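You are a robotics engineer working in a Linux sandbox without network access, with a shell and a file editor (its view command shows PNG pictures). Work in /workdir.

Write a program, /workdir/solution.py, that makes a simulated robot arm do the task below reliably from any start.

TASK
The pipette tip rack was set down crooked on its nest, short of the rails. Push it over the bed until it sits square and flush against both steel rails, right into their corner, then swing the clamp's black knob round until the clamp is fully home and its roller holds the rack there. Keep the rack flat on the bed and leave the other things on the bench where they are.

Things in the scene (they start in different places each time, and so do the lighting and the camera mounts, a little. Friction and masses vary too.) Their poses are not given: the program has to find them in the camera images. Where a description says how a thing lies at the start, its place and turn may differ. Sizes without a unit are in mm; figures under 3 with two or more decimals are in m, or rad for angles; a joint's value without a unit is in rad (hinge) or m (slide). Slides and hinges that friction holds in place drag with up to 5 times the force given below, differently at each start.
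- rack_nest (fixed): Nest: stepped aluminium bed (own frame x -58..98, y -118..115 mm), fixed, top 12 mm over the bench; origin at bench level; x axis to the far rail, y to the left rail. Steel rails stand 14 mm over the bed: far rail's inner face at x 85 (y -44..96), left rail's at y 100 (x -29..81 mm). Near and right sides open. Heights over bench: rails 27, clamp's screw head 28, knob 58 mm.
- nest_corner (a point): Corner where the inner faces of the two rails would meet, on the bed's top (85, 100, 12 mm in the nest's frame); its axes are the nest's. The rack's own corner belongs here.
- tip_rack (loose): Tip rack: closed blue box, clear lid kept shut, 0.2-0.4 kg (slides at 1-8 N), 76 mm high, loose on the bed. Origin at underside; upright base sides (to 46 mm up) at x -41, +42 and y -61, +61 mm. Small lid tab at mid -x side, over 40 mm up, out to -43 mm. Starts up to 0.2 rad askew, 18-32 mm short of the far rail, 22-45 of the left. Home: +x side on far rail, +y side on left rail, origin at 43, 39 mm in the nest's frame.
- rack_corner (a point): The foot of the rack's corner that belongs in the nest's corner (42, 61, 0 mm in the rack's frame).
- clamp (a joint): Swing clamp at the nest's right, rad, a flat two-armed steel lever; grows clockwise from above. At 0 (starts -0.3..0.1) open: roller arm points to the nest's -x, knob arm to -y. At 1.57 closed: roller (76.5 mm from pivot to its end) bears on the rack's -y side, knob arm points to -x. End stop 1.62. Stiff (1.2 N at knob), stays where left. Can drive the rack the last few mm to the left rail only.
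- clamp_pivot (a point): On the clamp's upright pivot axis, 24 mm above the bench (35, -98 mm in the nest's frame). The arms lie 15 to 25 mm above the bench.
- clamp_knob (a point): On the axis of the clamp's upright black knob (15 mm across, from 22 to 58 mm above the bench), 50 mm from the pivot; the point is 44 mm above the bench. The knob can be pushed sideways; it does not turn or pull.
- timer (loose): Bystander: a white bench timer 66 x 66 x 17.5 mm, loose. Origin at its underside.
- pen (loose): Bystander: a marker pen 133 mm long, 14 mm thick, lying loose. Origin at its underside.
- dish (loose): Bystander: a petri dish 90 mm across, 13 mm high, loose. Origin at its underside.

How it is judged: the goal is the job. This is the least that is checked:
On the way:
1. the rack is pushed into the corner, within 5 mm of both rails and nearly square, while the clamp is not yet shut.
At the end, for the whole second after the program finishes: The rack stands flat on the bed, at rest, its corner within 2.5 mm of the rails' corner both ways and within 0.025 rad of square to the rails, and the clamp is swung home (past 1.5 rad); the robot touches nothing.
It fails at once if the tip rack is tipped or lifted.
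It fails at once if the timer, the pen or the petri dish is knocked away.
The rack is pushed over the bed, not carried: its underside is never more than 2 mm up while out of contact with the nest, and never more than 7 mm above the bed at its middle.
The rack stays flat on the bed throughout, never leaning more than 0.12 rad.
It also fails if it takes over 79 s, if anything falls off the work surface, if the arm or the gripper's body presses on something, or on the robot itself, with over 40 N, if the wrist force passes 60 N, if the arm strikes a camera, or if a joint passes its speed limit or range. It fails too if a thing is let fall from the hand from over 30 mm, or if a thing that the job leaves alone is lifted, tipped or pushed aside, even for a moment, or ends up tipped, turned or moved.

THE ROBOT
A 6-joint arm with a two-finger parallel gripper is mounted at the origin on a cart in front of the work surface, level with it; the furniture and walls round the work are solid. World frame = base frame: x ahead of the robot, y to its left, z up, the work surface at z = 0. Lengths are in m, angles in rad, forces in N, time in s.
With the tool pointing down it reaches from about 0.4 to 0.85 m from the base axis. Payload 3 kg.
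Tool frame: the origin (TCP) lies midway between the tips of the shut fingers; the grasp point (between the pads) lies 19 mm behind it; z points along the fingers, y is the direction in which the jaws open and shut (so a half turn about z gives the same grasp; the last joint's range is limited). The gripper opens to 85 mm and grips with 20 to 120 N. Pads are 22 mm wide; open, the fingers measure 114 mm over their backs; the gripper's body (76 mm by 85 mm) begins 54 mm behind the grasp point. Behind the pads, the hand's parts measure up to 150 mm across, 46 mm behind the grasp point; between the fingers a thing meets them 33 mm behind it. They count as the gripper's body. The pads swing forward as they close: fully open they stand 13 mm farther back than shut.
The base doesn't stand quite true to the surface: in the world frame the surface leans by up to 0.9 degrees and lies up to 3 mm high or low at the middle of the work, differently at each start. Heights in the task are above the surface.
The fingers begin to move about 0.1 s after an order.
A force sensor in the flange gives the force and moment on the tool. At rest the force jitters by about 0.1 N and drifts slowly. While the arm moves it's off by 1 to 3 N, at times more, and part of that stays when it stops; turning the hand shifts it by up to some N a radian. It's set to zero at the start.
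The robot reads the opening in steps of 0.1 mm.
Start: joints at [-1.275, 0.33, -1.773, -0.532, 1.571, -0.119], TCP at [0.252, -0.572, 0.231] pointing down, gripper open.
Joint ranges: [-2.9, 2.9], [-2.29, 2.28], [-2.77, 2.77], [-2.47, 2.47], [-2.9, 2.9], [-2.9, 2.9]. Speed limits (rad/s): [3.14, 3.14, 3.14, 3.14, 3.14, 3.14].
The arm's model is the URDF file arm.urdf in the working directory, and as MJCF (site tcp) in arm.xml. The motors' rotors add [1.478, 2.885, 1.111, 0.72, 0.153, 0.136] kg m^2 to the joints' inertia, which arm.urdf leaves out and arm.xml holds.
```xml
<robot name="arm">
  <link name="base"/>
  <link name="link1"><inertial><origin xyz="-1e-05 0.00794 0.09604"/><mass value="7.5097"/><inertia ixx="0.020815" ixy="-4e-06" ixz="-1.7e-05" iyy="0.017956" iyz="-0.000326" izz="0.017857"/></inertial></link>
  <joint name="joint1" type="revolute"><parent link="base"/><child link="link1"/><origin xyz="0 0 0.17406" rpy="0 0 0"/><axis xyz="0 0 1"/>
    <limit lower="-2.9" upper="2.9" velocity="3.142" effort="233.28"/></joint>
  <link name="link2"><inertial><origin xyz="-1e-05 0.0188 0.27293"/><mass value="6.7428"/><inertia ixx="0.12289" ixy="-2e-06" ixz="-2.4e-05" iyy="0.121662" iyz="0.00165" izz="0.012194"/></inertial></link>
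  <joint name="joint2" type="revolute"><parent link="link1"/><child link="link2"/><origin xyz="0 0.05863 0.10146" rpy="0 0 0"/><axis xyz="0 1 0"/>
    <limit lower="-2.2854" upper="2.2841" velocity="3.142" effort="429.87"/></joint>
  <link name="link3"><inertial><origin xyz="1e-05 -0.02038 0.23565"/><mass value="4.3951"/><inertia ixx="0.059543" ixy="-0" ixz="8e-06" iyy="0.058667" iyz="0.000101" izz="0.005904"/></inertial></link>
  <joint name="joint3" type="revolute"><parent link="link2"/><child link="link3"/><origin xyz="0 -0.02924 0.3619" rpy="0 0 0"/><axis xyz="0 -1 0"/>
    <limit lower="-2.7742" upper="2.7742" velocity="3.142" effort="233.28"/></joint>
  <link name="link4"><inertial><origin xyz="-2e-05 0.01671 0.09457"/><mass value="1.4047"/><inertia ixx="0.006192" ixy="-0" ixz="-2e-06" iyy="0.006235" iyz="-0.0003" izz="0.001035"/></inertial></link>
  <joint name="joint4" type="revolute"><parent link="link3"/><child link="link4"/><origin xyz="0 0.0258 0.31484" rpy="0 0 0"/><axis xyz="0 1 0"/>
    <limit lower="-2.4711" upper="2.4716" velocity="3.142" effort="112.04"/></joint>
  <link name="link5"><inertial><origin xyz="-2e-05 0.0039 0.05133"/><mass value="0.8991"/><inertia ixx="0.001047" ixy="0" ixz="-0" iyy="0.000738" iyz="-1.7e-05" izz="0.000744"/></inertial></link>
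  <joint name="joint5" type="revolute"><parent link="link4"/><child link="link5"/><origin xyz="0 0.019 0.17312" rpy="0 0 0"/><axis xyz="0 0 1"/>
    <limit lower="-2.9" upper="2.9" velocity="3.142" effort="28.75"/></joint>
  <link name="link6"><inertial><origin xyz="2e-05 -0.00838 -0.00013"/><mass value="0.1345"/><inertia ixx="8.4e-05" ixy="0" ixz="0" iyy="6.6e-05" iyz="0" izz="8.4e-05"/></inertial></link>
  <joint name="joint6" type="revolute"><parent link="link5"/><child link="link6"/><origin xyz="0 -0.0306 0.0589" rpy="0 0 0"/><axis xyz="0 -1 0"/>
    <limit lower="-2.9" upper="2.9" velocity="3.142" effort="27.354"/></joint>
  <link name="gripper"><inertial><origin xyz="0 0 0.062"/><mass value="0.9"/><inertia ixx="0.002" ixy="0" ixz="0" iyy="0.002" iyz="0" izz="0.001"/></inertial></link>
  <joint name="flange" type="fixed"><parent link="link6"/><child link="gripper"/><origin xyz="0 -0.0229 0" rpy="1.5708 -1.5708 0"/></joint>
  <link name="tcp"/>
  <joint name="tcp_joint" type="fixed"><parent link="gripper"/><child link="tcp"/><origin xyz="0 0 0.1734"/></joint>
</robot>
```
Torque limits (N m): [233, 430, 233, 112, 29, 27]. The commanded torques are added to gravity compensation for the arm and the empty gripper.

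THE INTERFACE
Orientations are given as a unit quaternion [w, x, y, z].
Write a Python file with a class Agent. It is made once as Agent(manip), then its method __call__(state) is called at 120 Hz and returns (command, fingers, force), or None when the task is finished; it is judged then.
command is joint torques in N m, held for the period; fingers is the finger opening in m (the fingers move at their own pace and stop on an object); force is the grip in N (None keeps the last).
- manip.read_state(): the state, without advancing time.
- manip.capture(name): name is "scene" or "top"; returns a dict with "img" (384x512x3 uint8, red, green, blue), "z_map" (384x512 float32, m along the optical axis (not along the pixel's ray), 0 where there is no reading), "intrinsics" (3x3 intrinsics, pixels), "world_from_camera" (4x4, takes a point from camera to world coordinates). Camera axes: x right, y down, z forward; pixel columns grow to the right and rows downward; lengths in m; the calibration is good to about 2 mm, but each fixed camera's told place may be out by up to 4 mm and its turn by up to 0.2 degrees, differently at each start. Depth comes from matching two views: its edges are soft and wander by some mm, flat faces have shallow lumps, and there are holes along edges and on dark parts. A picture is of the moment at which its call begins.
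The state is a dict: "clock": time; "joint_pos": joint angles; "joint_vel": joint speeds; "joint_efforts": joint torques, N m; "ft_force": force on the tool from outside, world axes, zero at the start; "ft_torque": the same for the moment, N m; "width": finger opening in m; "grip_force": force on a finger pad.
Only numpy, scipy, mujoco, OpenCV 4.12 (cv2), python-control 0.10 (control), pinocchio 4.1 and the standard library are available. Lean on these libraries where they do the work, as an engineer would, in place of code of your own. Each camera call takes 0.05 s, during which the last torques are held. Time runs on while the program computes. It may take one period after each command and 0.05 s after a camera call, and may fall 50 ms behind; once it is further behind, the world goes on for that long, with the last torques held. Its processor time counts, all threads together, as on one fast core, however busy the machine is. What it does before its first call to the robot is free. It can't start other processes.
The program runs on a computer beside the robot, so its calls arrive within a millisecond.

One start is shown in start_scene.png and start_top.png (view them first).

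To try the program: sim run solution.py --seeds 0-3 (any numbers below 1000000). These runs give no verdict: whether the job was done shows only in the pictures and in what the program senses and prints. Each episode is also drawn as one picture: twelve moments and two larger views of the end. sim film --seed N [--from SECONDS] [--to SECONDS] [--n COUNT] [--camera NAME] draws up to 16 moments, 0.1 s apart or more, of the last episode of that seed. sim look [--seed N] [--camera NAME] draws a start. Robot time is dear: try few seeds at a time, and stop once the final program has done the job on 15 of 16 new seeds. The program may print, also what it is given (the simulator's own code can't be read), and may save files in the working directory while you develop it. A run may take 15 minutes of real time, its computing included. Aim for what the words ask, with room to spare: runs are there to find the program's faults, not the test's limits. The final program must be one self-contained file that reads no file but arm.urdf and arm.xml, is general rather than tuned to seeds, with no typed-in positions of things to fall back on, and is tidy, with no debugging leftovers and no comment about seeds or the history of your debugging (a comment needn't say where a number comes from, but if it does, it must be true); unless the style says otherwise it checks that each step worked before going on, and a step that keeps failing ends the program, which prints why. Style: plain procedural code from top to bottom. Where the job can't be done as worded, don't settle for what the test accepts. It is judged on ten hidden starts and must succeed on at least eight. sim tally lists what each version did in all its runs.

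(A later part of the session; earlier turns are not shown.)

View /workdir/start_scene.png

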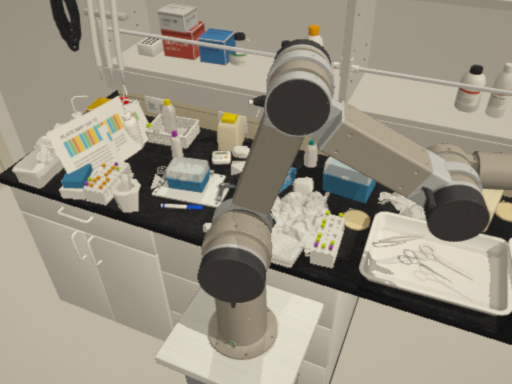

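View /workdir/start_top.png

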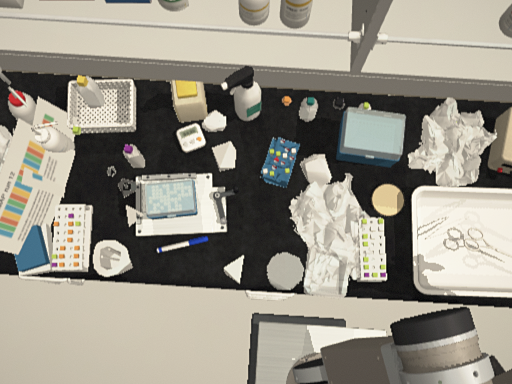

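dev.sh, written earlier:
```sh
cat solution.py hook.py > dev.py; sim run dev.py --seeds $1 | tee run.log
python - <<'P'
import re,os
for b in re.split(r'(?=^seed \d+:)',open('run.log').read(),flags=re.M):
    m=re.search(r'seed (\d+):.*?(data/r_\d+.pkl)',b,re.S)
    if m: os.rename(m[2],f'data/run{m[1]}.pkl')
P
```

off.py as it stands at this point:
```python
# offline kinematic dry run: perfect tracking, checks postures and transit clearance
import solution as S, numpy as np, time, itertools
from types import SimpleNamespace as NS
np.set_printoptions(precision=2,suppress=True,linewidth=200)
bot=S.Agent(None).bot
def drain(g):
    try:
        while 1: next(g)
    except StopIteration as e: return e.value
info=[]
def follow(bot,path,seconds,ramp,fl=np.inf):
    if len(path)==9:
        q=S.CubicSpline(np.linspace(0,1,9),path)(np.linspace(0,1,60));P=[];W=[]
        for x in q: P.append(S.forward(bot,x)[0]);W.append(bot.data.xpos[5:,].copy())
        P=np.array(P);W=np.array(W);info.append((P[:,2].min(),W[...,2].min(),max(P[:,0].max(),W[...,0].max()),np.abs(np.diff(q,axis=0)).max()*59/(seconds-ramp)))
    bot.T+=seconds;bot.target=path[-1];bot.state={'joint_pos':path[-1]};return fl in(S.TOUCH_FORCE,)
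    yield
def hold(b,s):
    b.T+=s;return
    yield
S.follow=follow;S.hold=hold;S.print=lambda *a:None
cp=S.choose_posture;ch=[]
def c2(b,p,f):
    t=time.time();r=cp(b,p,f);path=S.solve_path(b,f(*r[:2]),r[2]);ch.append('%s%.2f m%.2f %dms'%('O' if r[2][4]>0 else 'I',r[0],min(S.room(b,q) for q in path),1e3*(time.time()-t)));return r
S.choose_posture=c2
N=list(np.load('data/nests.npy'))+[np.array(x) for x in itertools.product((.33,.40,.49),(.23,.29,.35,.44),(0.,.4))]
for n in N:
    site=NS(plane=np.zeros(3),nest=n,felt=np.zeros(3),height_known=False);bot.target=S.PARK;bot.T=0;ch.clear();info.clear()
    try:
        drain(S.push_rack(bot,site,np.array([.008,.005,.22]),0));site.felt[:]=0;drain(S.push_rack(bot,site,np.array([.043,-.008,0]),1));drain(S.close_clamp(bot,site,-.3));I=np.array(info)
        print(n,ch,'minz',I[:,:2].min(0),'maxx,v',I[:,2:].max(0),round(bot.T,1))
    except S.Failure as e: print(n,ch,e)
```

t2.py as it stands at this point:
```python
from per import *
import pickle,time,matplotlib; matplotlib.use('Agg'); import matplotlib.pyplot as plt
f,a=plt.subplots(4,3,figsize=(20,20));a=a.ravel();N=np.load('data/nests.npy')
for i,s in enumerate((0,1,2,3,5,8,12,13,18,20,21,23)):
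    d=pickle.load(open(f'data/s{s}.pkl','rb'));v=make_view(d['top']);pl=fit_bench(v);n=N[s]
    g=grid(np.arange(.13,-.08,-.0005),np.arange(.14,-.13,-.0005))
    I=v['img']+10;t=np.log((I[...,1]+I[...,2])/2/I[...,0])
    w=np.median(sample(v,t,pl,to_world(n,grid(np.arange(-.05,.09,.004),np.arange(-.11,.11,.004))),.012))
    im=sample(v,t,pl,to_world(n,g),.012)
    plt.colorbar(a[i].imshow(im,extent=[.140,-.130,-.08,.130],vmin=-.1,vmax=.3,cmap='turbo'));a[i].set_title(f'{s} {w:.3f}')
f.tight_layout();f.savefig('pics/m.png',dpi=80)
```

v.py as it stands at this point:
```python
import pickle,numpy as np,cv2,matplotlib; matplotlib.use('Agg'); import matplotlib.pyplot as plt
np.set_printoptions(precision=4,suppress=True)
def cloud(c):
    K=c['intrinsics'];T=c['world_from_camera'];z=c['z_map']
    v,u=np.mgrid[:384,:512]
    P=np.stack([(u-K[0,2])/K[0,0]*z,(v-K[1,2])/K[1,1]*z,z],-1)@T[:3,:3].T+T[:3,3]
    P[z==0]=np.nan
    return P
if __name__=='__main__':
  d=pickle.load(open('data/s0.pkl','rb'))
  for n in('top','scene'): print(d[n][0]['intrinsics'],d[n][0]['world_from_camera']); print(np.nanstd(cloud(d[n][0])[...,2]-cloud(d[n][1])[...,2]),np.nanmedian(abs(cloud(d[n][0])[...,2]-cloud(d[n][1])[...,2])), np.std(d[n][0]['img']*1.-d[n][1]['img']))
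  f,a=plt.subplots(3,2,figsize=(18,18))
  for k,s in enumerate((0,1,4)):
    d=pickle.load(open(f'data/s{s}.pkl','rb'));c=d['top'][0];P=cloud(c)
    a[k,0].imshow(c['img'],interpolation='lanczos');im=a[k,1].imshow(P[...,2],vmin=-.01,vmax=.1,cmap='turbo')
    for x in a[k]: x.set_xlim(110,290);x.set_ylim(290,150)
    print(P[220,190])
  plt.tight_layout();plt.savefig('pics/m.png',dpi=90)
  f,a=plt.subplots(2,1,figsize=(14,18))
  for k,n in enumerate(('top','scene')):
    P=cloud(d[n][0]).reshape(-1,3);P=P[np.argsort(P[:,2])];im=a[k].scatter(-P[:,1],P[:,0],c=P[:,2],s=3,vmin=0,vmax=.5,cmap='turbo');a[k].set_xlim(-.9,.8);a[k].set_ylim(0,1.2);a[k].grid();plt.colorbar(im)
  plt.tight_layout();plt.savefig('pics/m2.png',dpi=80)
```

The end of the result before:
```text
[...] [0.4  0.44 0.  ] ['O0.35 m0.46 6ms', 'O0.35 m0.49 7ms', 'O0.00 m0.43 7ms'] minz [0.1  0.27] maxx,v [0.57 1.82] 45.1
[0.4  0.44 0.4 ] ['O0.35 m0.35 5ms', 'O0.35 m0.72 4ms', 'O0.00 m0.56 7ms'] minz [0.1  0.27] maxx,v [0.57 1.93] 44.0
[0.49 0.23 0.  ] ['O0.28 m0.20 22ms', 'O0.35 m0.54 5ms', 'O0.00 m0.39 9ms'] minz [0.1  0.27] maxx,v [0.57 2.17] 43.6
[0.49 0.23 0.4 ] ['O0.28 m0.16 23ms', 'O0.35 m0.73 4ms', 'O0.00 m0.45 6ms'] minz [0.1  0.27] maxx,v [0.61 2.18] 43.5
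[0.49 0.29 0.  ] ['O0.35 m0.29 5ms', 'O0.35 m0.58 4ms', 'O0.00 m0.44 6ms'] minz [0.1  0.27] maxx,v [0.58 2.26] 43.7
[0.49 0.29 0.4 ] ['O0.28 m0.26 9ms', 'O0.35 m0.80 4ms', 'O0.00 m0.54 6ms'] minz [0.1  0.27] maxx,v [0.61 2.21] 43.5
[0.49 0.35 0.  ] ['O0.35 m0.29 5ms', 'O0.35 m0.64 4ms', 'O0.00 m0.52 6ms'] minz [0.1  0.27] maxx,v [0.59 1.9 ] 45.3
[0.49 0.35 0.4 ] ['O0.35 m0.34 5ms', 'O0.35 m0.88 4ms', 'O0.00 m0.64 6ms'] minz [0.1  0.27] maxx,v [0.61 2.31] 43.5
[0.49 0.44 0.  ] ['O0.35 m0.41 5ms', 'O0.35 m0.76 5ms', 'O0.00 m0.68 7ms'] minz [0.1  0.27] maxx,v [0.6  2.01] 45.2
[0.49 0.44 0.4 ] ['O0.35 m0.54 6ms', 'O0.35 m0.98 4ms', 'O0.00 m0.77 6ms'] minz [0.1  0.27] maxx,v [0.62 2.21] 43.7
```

```bash
cd /workdir; sed 's/P=np.array(P);W/P=np.array(P);print(path[0],path[-1],"\\n",np.round(P[::4,2]*1e3),P[P[:,2].argmin()],P[-1]);W/; s/^for n in N/for n in [N[1],N[4]]/' off.py > off2.py; python off2.py
```

```text
[-0.3   0.05 -2.   -0.48  1.57  0.  ] [ 0.58  0.66 -1.32  2.14 -1.45  0.18] 
 [265. 272. 285. 304. 327. 352. 374. 390. 395. 385. 359. 318. 265. 208. 154.] [0.35 0.28 0.12] [0.35 0.28 0.12]
[ 0.56  0.64 -1.4   2.07 -1.46  0.16] [-0.3   0.05 -2.   -0.48  1.57  0.  ] 
 [107. 152. 208. 266. 317. 355. 378. 386. 379. 363. 341. 317. 296. 279. 269.] [0.34 0.27 0.11] [ 0.53 -0.09  0.27]
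[-0.3   0.05 -2.   -0.48  1.57  0.  ] [ 0.12  0.2  -2.44 -0.99  1.91  1.32] 
 [265. 292. 314. 329. 339. 343. 341. 334. 322. 305. 283. 256. 225. 189. 151.] [0.41 0.2  0.12] [0.41 0.2  0.12]
[ 0.27  0.25 -2.45 -1.1   1.92  1.47] [-0.3   0.05 -2.   -0.48  1.57  0.  ] 
 [120. 161. 199. 234. 264. 290. 311. 327. 337. 342. 342. 337. 326. 309. 286.] [0.39 0.27 0.12] [ 0.53 -0.09  0.27]
[-0.3   0.05 -2.   -0.48  1.57  0.  ] [ 0.28  0.39 -2.55 -1.52  1.36 -2.22] 
 [265. 291. 311. 327. 336. 341. 339. 333. 321. 304. 282. 255. 223. 188. 150.] [0.44 0.15 0.12] [0.44 0.15 0.12]
[ 0.31  0.07 -2.36 -0.6   1.55 -0.09] [-0.3   0.05 -2.   -0.48  1.57  0.  ] 
 [119. 159. 196. 230. 260. 286. 308. 324. 336. 342. 343. 338. 327. 310. 287.] [0.36 0.19 0.12] [ 0.53 -0.09  0.27]
[0.34 0.27 0.36] ['I0.61 m0.33 27ms', 'O0.35 m0.29 5ms', 'O0.26 m0.23 20ms'] minz [0.11 0.25] maxx,v [0.53 1.7 ] 45.6
[-0.3   0.05 -2.   -0.48  1.57  0.  ] [ 0.59  0.53 -2.41 -1.62  1.43  0.5 ] 
 [265. 292. 315. 332. 344. 350. 350. 345. 334. 318. 295. 267. 234. 195. 152.] [0.41 0.33 0.12] [0.41 0.33 0.12]
[ 0.58  0.58 -2.46 -1.72  1.44  0.49] [-0.3   0.05 -2.   -0.48  1.57  0.  ] 
 [104. 148. 190. 227. 259. 287. 309. 325. 336. 341. 341. 334. 323. 306. 284.] [0.4  0.32 0.1 ] [ 0.53 -0.09  0.27]
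[-0.3   0.05 -2.   -0.48  1.57  0.  ] [ 0.17  0.35 -2.39 -1.21  1.92  1.67] 
 [265. 293. 315. 331. 342. 347. 347. 341. 330. 314. 291. 264. 232. 195. 153.] [0.45 0.23 0.12] [0.45 0.23 0.12]
[ 0.3   0.43 -2.32 -1.26  1.91  1.81] [-0.3   0.05 -2.   -0.48  1.57  0.  ] 
 [120. 167. 209. 247. 279. 305. 326. 341. 350. 353. 351. 343. 330. 311. 287.] [0.45 0.3  0.12] [ 0.53 -0.09  0.27]
[-0.3   0.05 -2.   -0.48  1.57  0.  ] [ 0.22  0.31 -2.33 -1.08  1.57 -1.98] 
 [265. 294. 317. 334. 345. 351. 351. 346. 334. 317. 295. 267. 233. 194. 151.] [0.47 0.18 0.12] [0.47 0.18 0.12]
[ 0.37  0.24 -2.46 -1.13  1.57  0.25] [-0.3   0.05 -2.   -0.48  1.57  0.  ] 
 [116. 159. 198. 234. 265. 291. 312. 329. 339. 345. 344. 338. 327. 310. 286.] [0.4  0.23 0.12] [ 0.53 -0.09  0.27]
[0.4  0.32 0.07] ['O0.28 m0.16 25ms', 'O0.35 m0.38 5ms', 'O0.00 m0.25 8ms'] minz [0.1  0.27] maxx,v [0.55 2.13] 43.7
```

```bash
cd /workdir; bash dev.sh 1,4; cat > pl.py <<'E'
import sys,pickle,numpy as np,matplotlib; matplotlib.use('Agg'); import matplotlib.pyplot as plt, solution as S
bot=S.Agent(None).bot;ss=sys.argv[1:]
f,a=plt.subplots(3*len(ss),1,figsize=(20,9*len(ss)))
for i,s in enumerate(ss):
    D=pickle.load(open(f'data/run{s}.pkl','rb'));L=np.array(D['log']);t=L[:,0]
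    pl,n=S.find_nest(S.make_view(D['shots'][0]));R=np.eye(3);R[:2,:2]=S.rot2(n[2])
    P=np.array([S.forward(bot,q)[0] for q in L[:,1:7]]);Q=np.array([S.forward(bot,q)[0] for q in L[:,7:13]])
    a[3*i].plot(t,(P-[*n[:2],0])@R*1e3);a[3*i].set_ylim(-170,150);a[3*i+1].plot(t,(Q-P)@R*1e3);a[3*i+1].set_ylim(-4,4);a[3*i+2].plot(t,L[:,13:16]@R)
for x in a:x.grid()
f.tight_layout();f.savefig('pics/m.png',dpi=85)
E
python pl.py 1 4; ls pics
```

View /workdir/pics/m.png

```text
seed 1: ran (54.48 s, 0.54 s of it while the program computed)
  peaks (forces smoothed over 0.04 s; joint_speed as a share of its limit): {'wrist_N': 19.52, 'joint_speed': 0.54}
  printed:
    0.8 s: rack 26.1 mm from the far rail, 35.1 mm from the left rail, -0.043 rad askew; clamp at -0.04 rad
    posture 0.61 0.0 [ 0.57  0.68 -1.28  2.15 -1.45  0.17]
    push to the far rail stopped +2.5 mm from the expected place
    19.0 s: rack -1.3 mm from the far rail, 34.4 mm from the left rail, 0.001 rad askew; clamp at -0.04 rad
    posture 0.35 0.0 [ 0.15  0.22 -2.44 -1.01  1.91  1.35]
    push to the left rail stopped -2.8 mm from the expected place
    29.8 s: rack -1.2 mm from the far rail, -0.8 mm from the left rail, -0.003 rad askew; clamp at -0.04 rad
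    posture 0.26 0.0 [ 0.28  0.33 -2.53 -1.39  1.33 -1.95]
    the knob stopped at 1.59 rad
    43.0 s: rack -1.2 mm from the far rail, -0.7 mm from the left rail, -0.003 rad askew; clamp at 0.07 rad
    posture 0.26 0.0 [ 0.29  0.3  -2.53 -1.33  1.32 -1.84]
    the knob stopped at 0.64 rad
    53.2 s: rack -1.2 mm from the far rail, -0.7 mm from the left rail, -0.003 rad askew; clamp at 0.07 rad
    giving up: the clamp will not go home
    data/r_1799215423895076.pkl
seed 4: ran (53.25 s, 0.39 s of it while the program computed)
  peaks (forces smoothed over 0.04 s; joint_speed as a share of its limit): {'wrist_N': 19.44, 'joint_speed': 0.54}
  printed:
    0.7 s: rack 34.0 mm from the far rail, 13.4 mm from the left rail, -0.016 rad askew; clamp at 0.06 rad
    posture 0.35 0.0 [ 0.64  0.59 -2.39 -1.71  1.39 -2.6 ]
    push to the far rail stopped +5.7 mm from the expected place
    18.9 s: rack -1.3 mm from the far rail, 13.1 mm from the left rail, 0.004 rad askew; clamp at 0.06 rad
    posture 0.35 0.0 [ 0.24  0.39 -2.34 -1.22  1.92  1.74]
    push to the left rail stopped +1.8 mm from the expected place
    29.0 s: rack -1.2 mm from the far rail, -1.4 mm from the left rail, 0.004 rad askew; clamp at 0.06 rad
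    posture 0.0 0.0 [ 0.22  0.28 -2.37 -1.08  1.57 -1.62]
    the knob stopped at 1.61 rad
    41.7 s: rack -1.3 mm from the far rail, -1.4 mm from the left rail, 0.005 rad askew; clamp at 0.06 rad
    posture 0.0 0.0 [ 0.22  0.28 -2.37 -1.08  1.57 -1.62]
    the knob stopped at 0.71 rad
    52.0 s: rack -1.2 mm from the far rail, -1.4 mm from the left rail, 0.005 rad askew; clamp at 0.06 rad
    giving up: the clamp will not go home
    data/r_1799215420953263.pkl
seed 1 drawn, picture: /workdir/pics/film_26_1.png
seed 4 drawn, picture: /workdir/pics/film_26_4.png
2 run
film_26_1.png
film_26_4.png
look_1.png
look_2.png
look_3.png
look_4.png
m.png
m2.png
```

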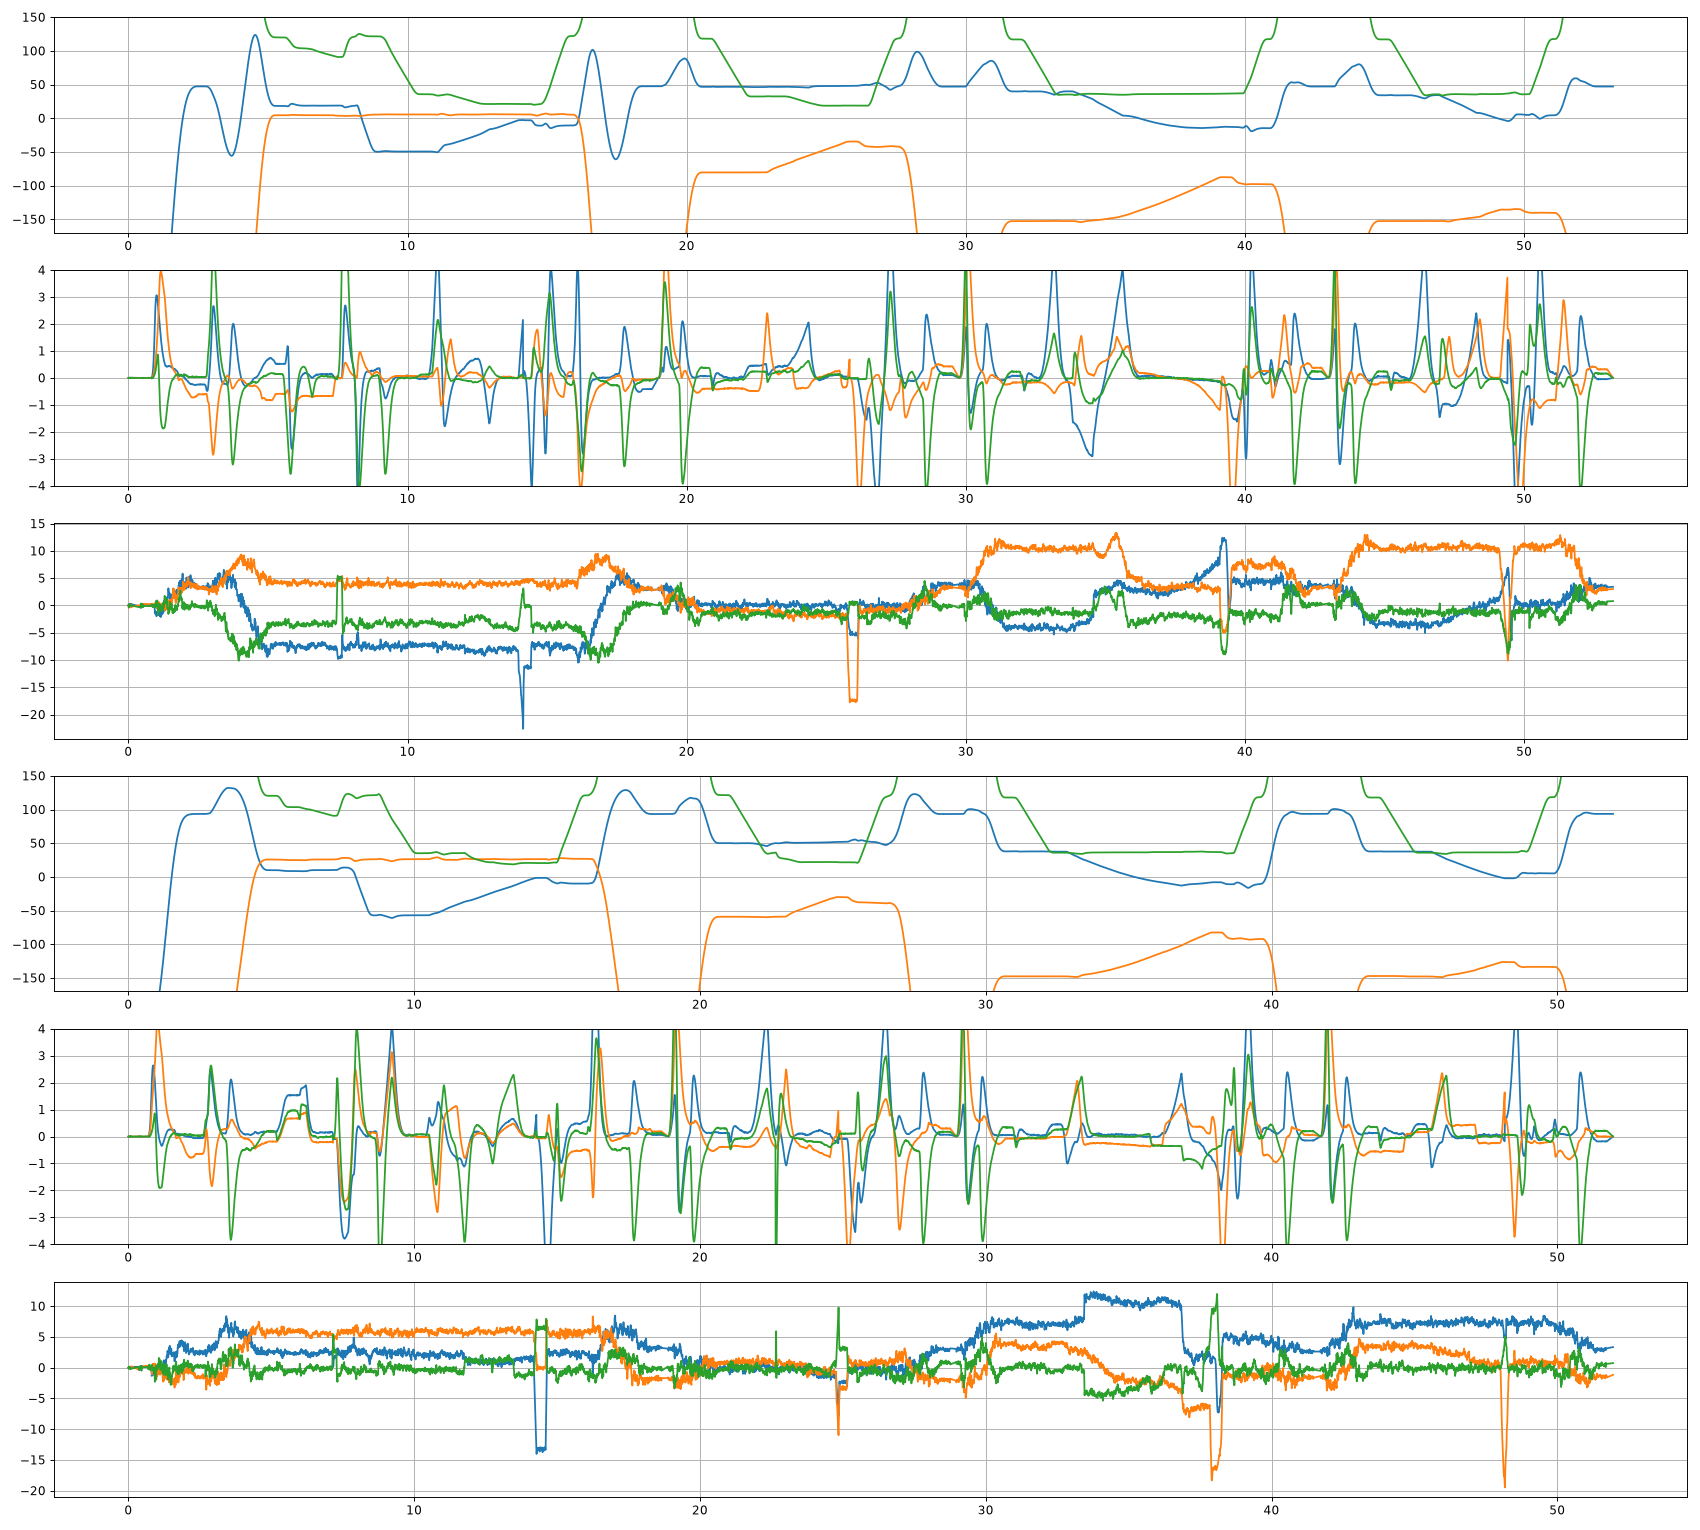

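View /workdir/pics/film_26_1.png

```bash
cd /workdir; cat > sh.py <<'E'
import sys,pickle,numpy as np,cv2,solution as S
rows=[]
for s in sys.argv[1:]:
    D=pickle.load(open(f'data/run{s}.pkl','rb'));pl,n=S.find_nest(S.make_view(D['shots'][0]))
    g=S.grid(np.arange(.12,-.11,-.0007),np.arange(.13,-.17,-.0007));r=[]
    for k in (1,2,3,-1):
        v=S.make_view(D['shots'][k]);r.append(np.stack([S.sample(v,v.img[...,c],pl,S.to_world(n,g),.012) for c in (2,1,0)],-1).astype(np.uint8).copy())
    cv2.putText(r[0],s,(5,20),0,.7,(0,0,255),2);rows.append(np.hstack(r))
cv2.imwrite('pics/m2.png',np.vstack(rows))
E
python sh.py 1 4
cat > fr.py <<'E'
import pickle,numpy as np,matplotlib; matplotlib.use('Agg'); import matplotlib.pyplot as plt, solution as S, mujoco
from scipy.signal import savgol_filter as sg
bot=S.Agent(None).bot;f,a=plt.subplots(4,3,figsize=(20,16));a=a.ravel()
for s in (1,4):
    L=np.array(pickle.load(open(f'data/run{s}.pkl','rb'))['log']);q=L[:,1:7];v=sg(q,15,3,1,1/120,axis=0);ac=sg(q,15,3,2,1/120,axis=0);tau=sg(L[:,17:23],15,3,axis=0);r=[]
    for i in range(len(q)):
        bot.data.qpos[:]=q[i];bot.data.qvel[:]=v[i];bot.data.qacc[:]=ac[i];mujoco.mj_inverse(bot.model,bot.data);r.append(tau[i]-bot.data.qfrc_inverse)
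    r=np.array(r)
    for j in range(6): a[j].plot(v[:,j],r[:,j],'.',ms=1);a[j+6].plot(v[:,j],r[:,j],'.',ms=1);a[j+6].set_xlim(-.1,.1);a[j].grid(True);a[j+6].grid(True)
M=np.zeros((6,6));bot.data.qpos[:]=[.6,.9,-2.3,-2,1.4,0];mujoco.mj_forward(bot.model,bot.data);print(bot.data.qM)
f.tight_layout();f.savefig('pics/m3.png',dpi=80)
E
python fr.py
```

View /workdir/pics/m2.png

View /workdir/pics/m3.png

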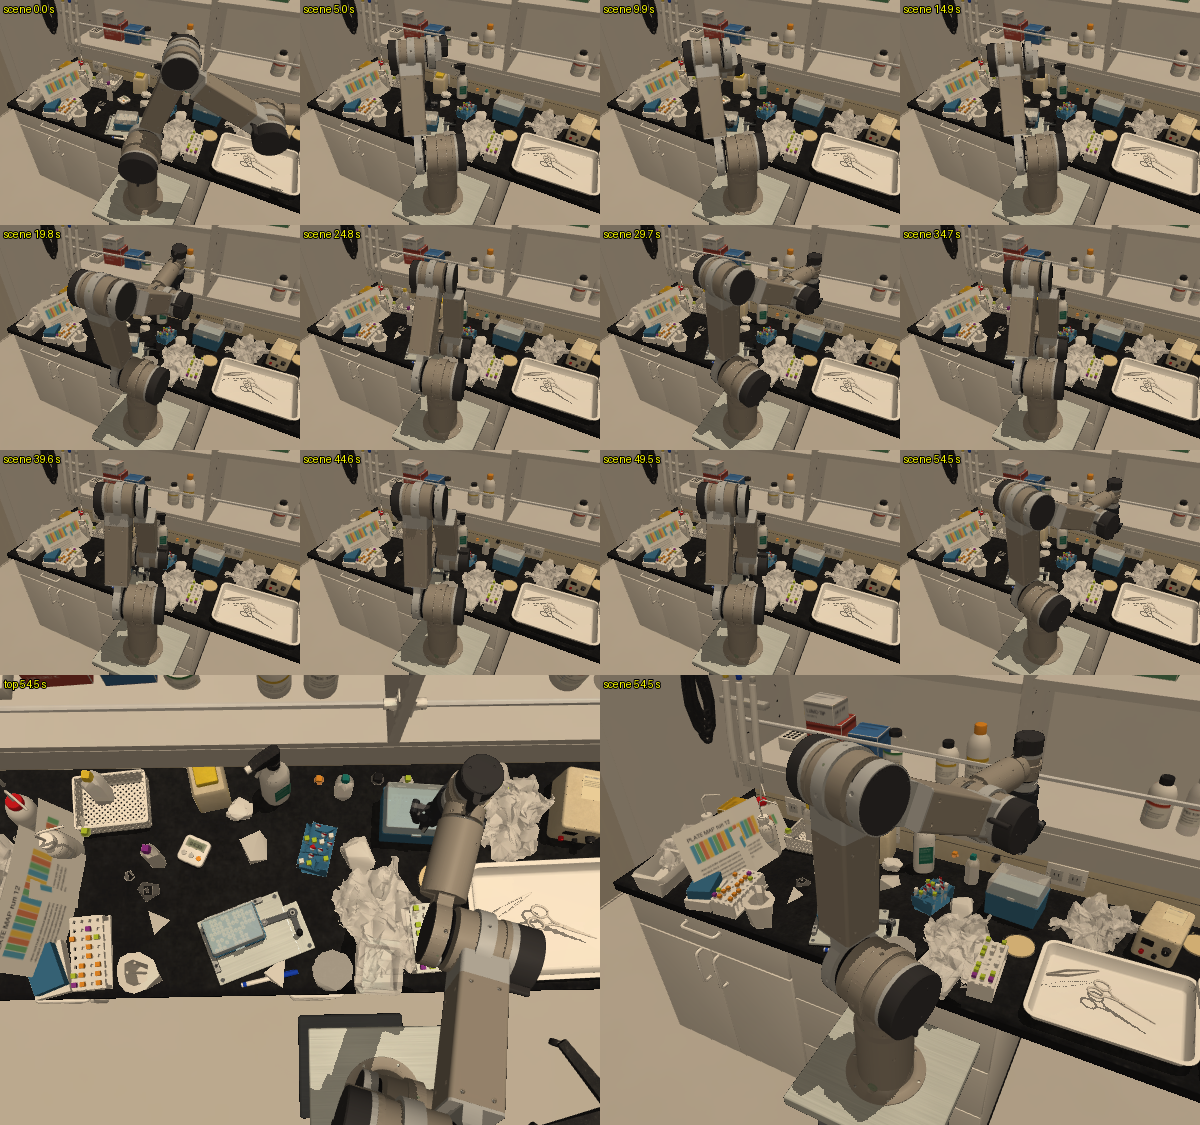

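```text
[ 2.93146122e+00  4.57293611e+00 -7.58639501e-02  1.78740903e+00
 -3.61775411e-01 -7.15455365e-02  8.54738866e-01 -8.92552664e-02
  2.76798263e-01 -8.85077957e-03  1.68052265e-01  4.17264420e-03
 -1.81716348e-03  8.03283423e-03  5.51107877e-02  1.37066002e-01
  6.81565200e-07 -1.80626115e-04  1.81844268e-04 -1.80507170e-04
 -9.70817388e-04]
```

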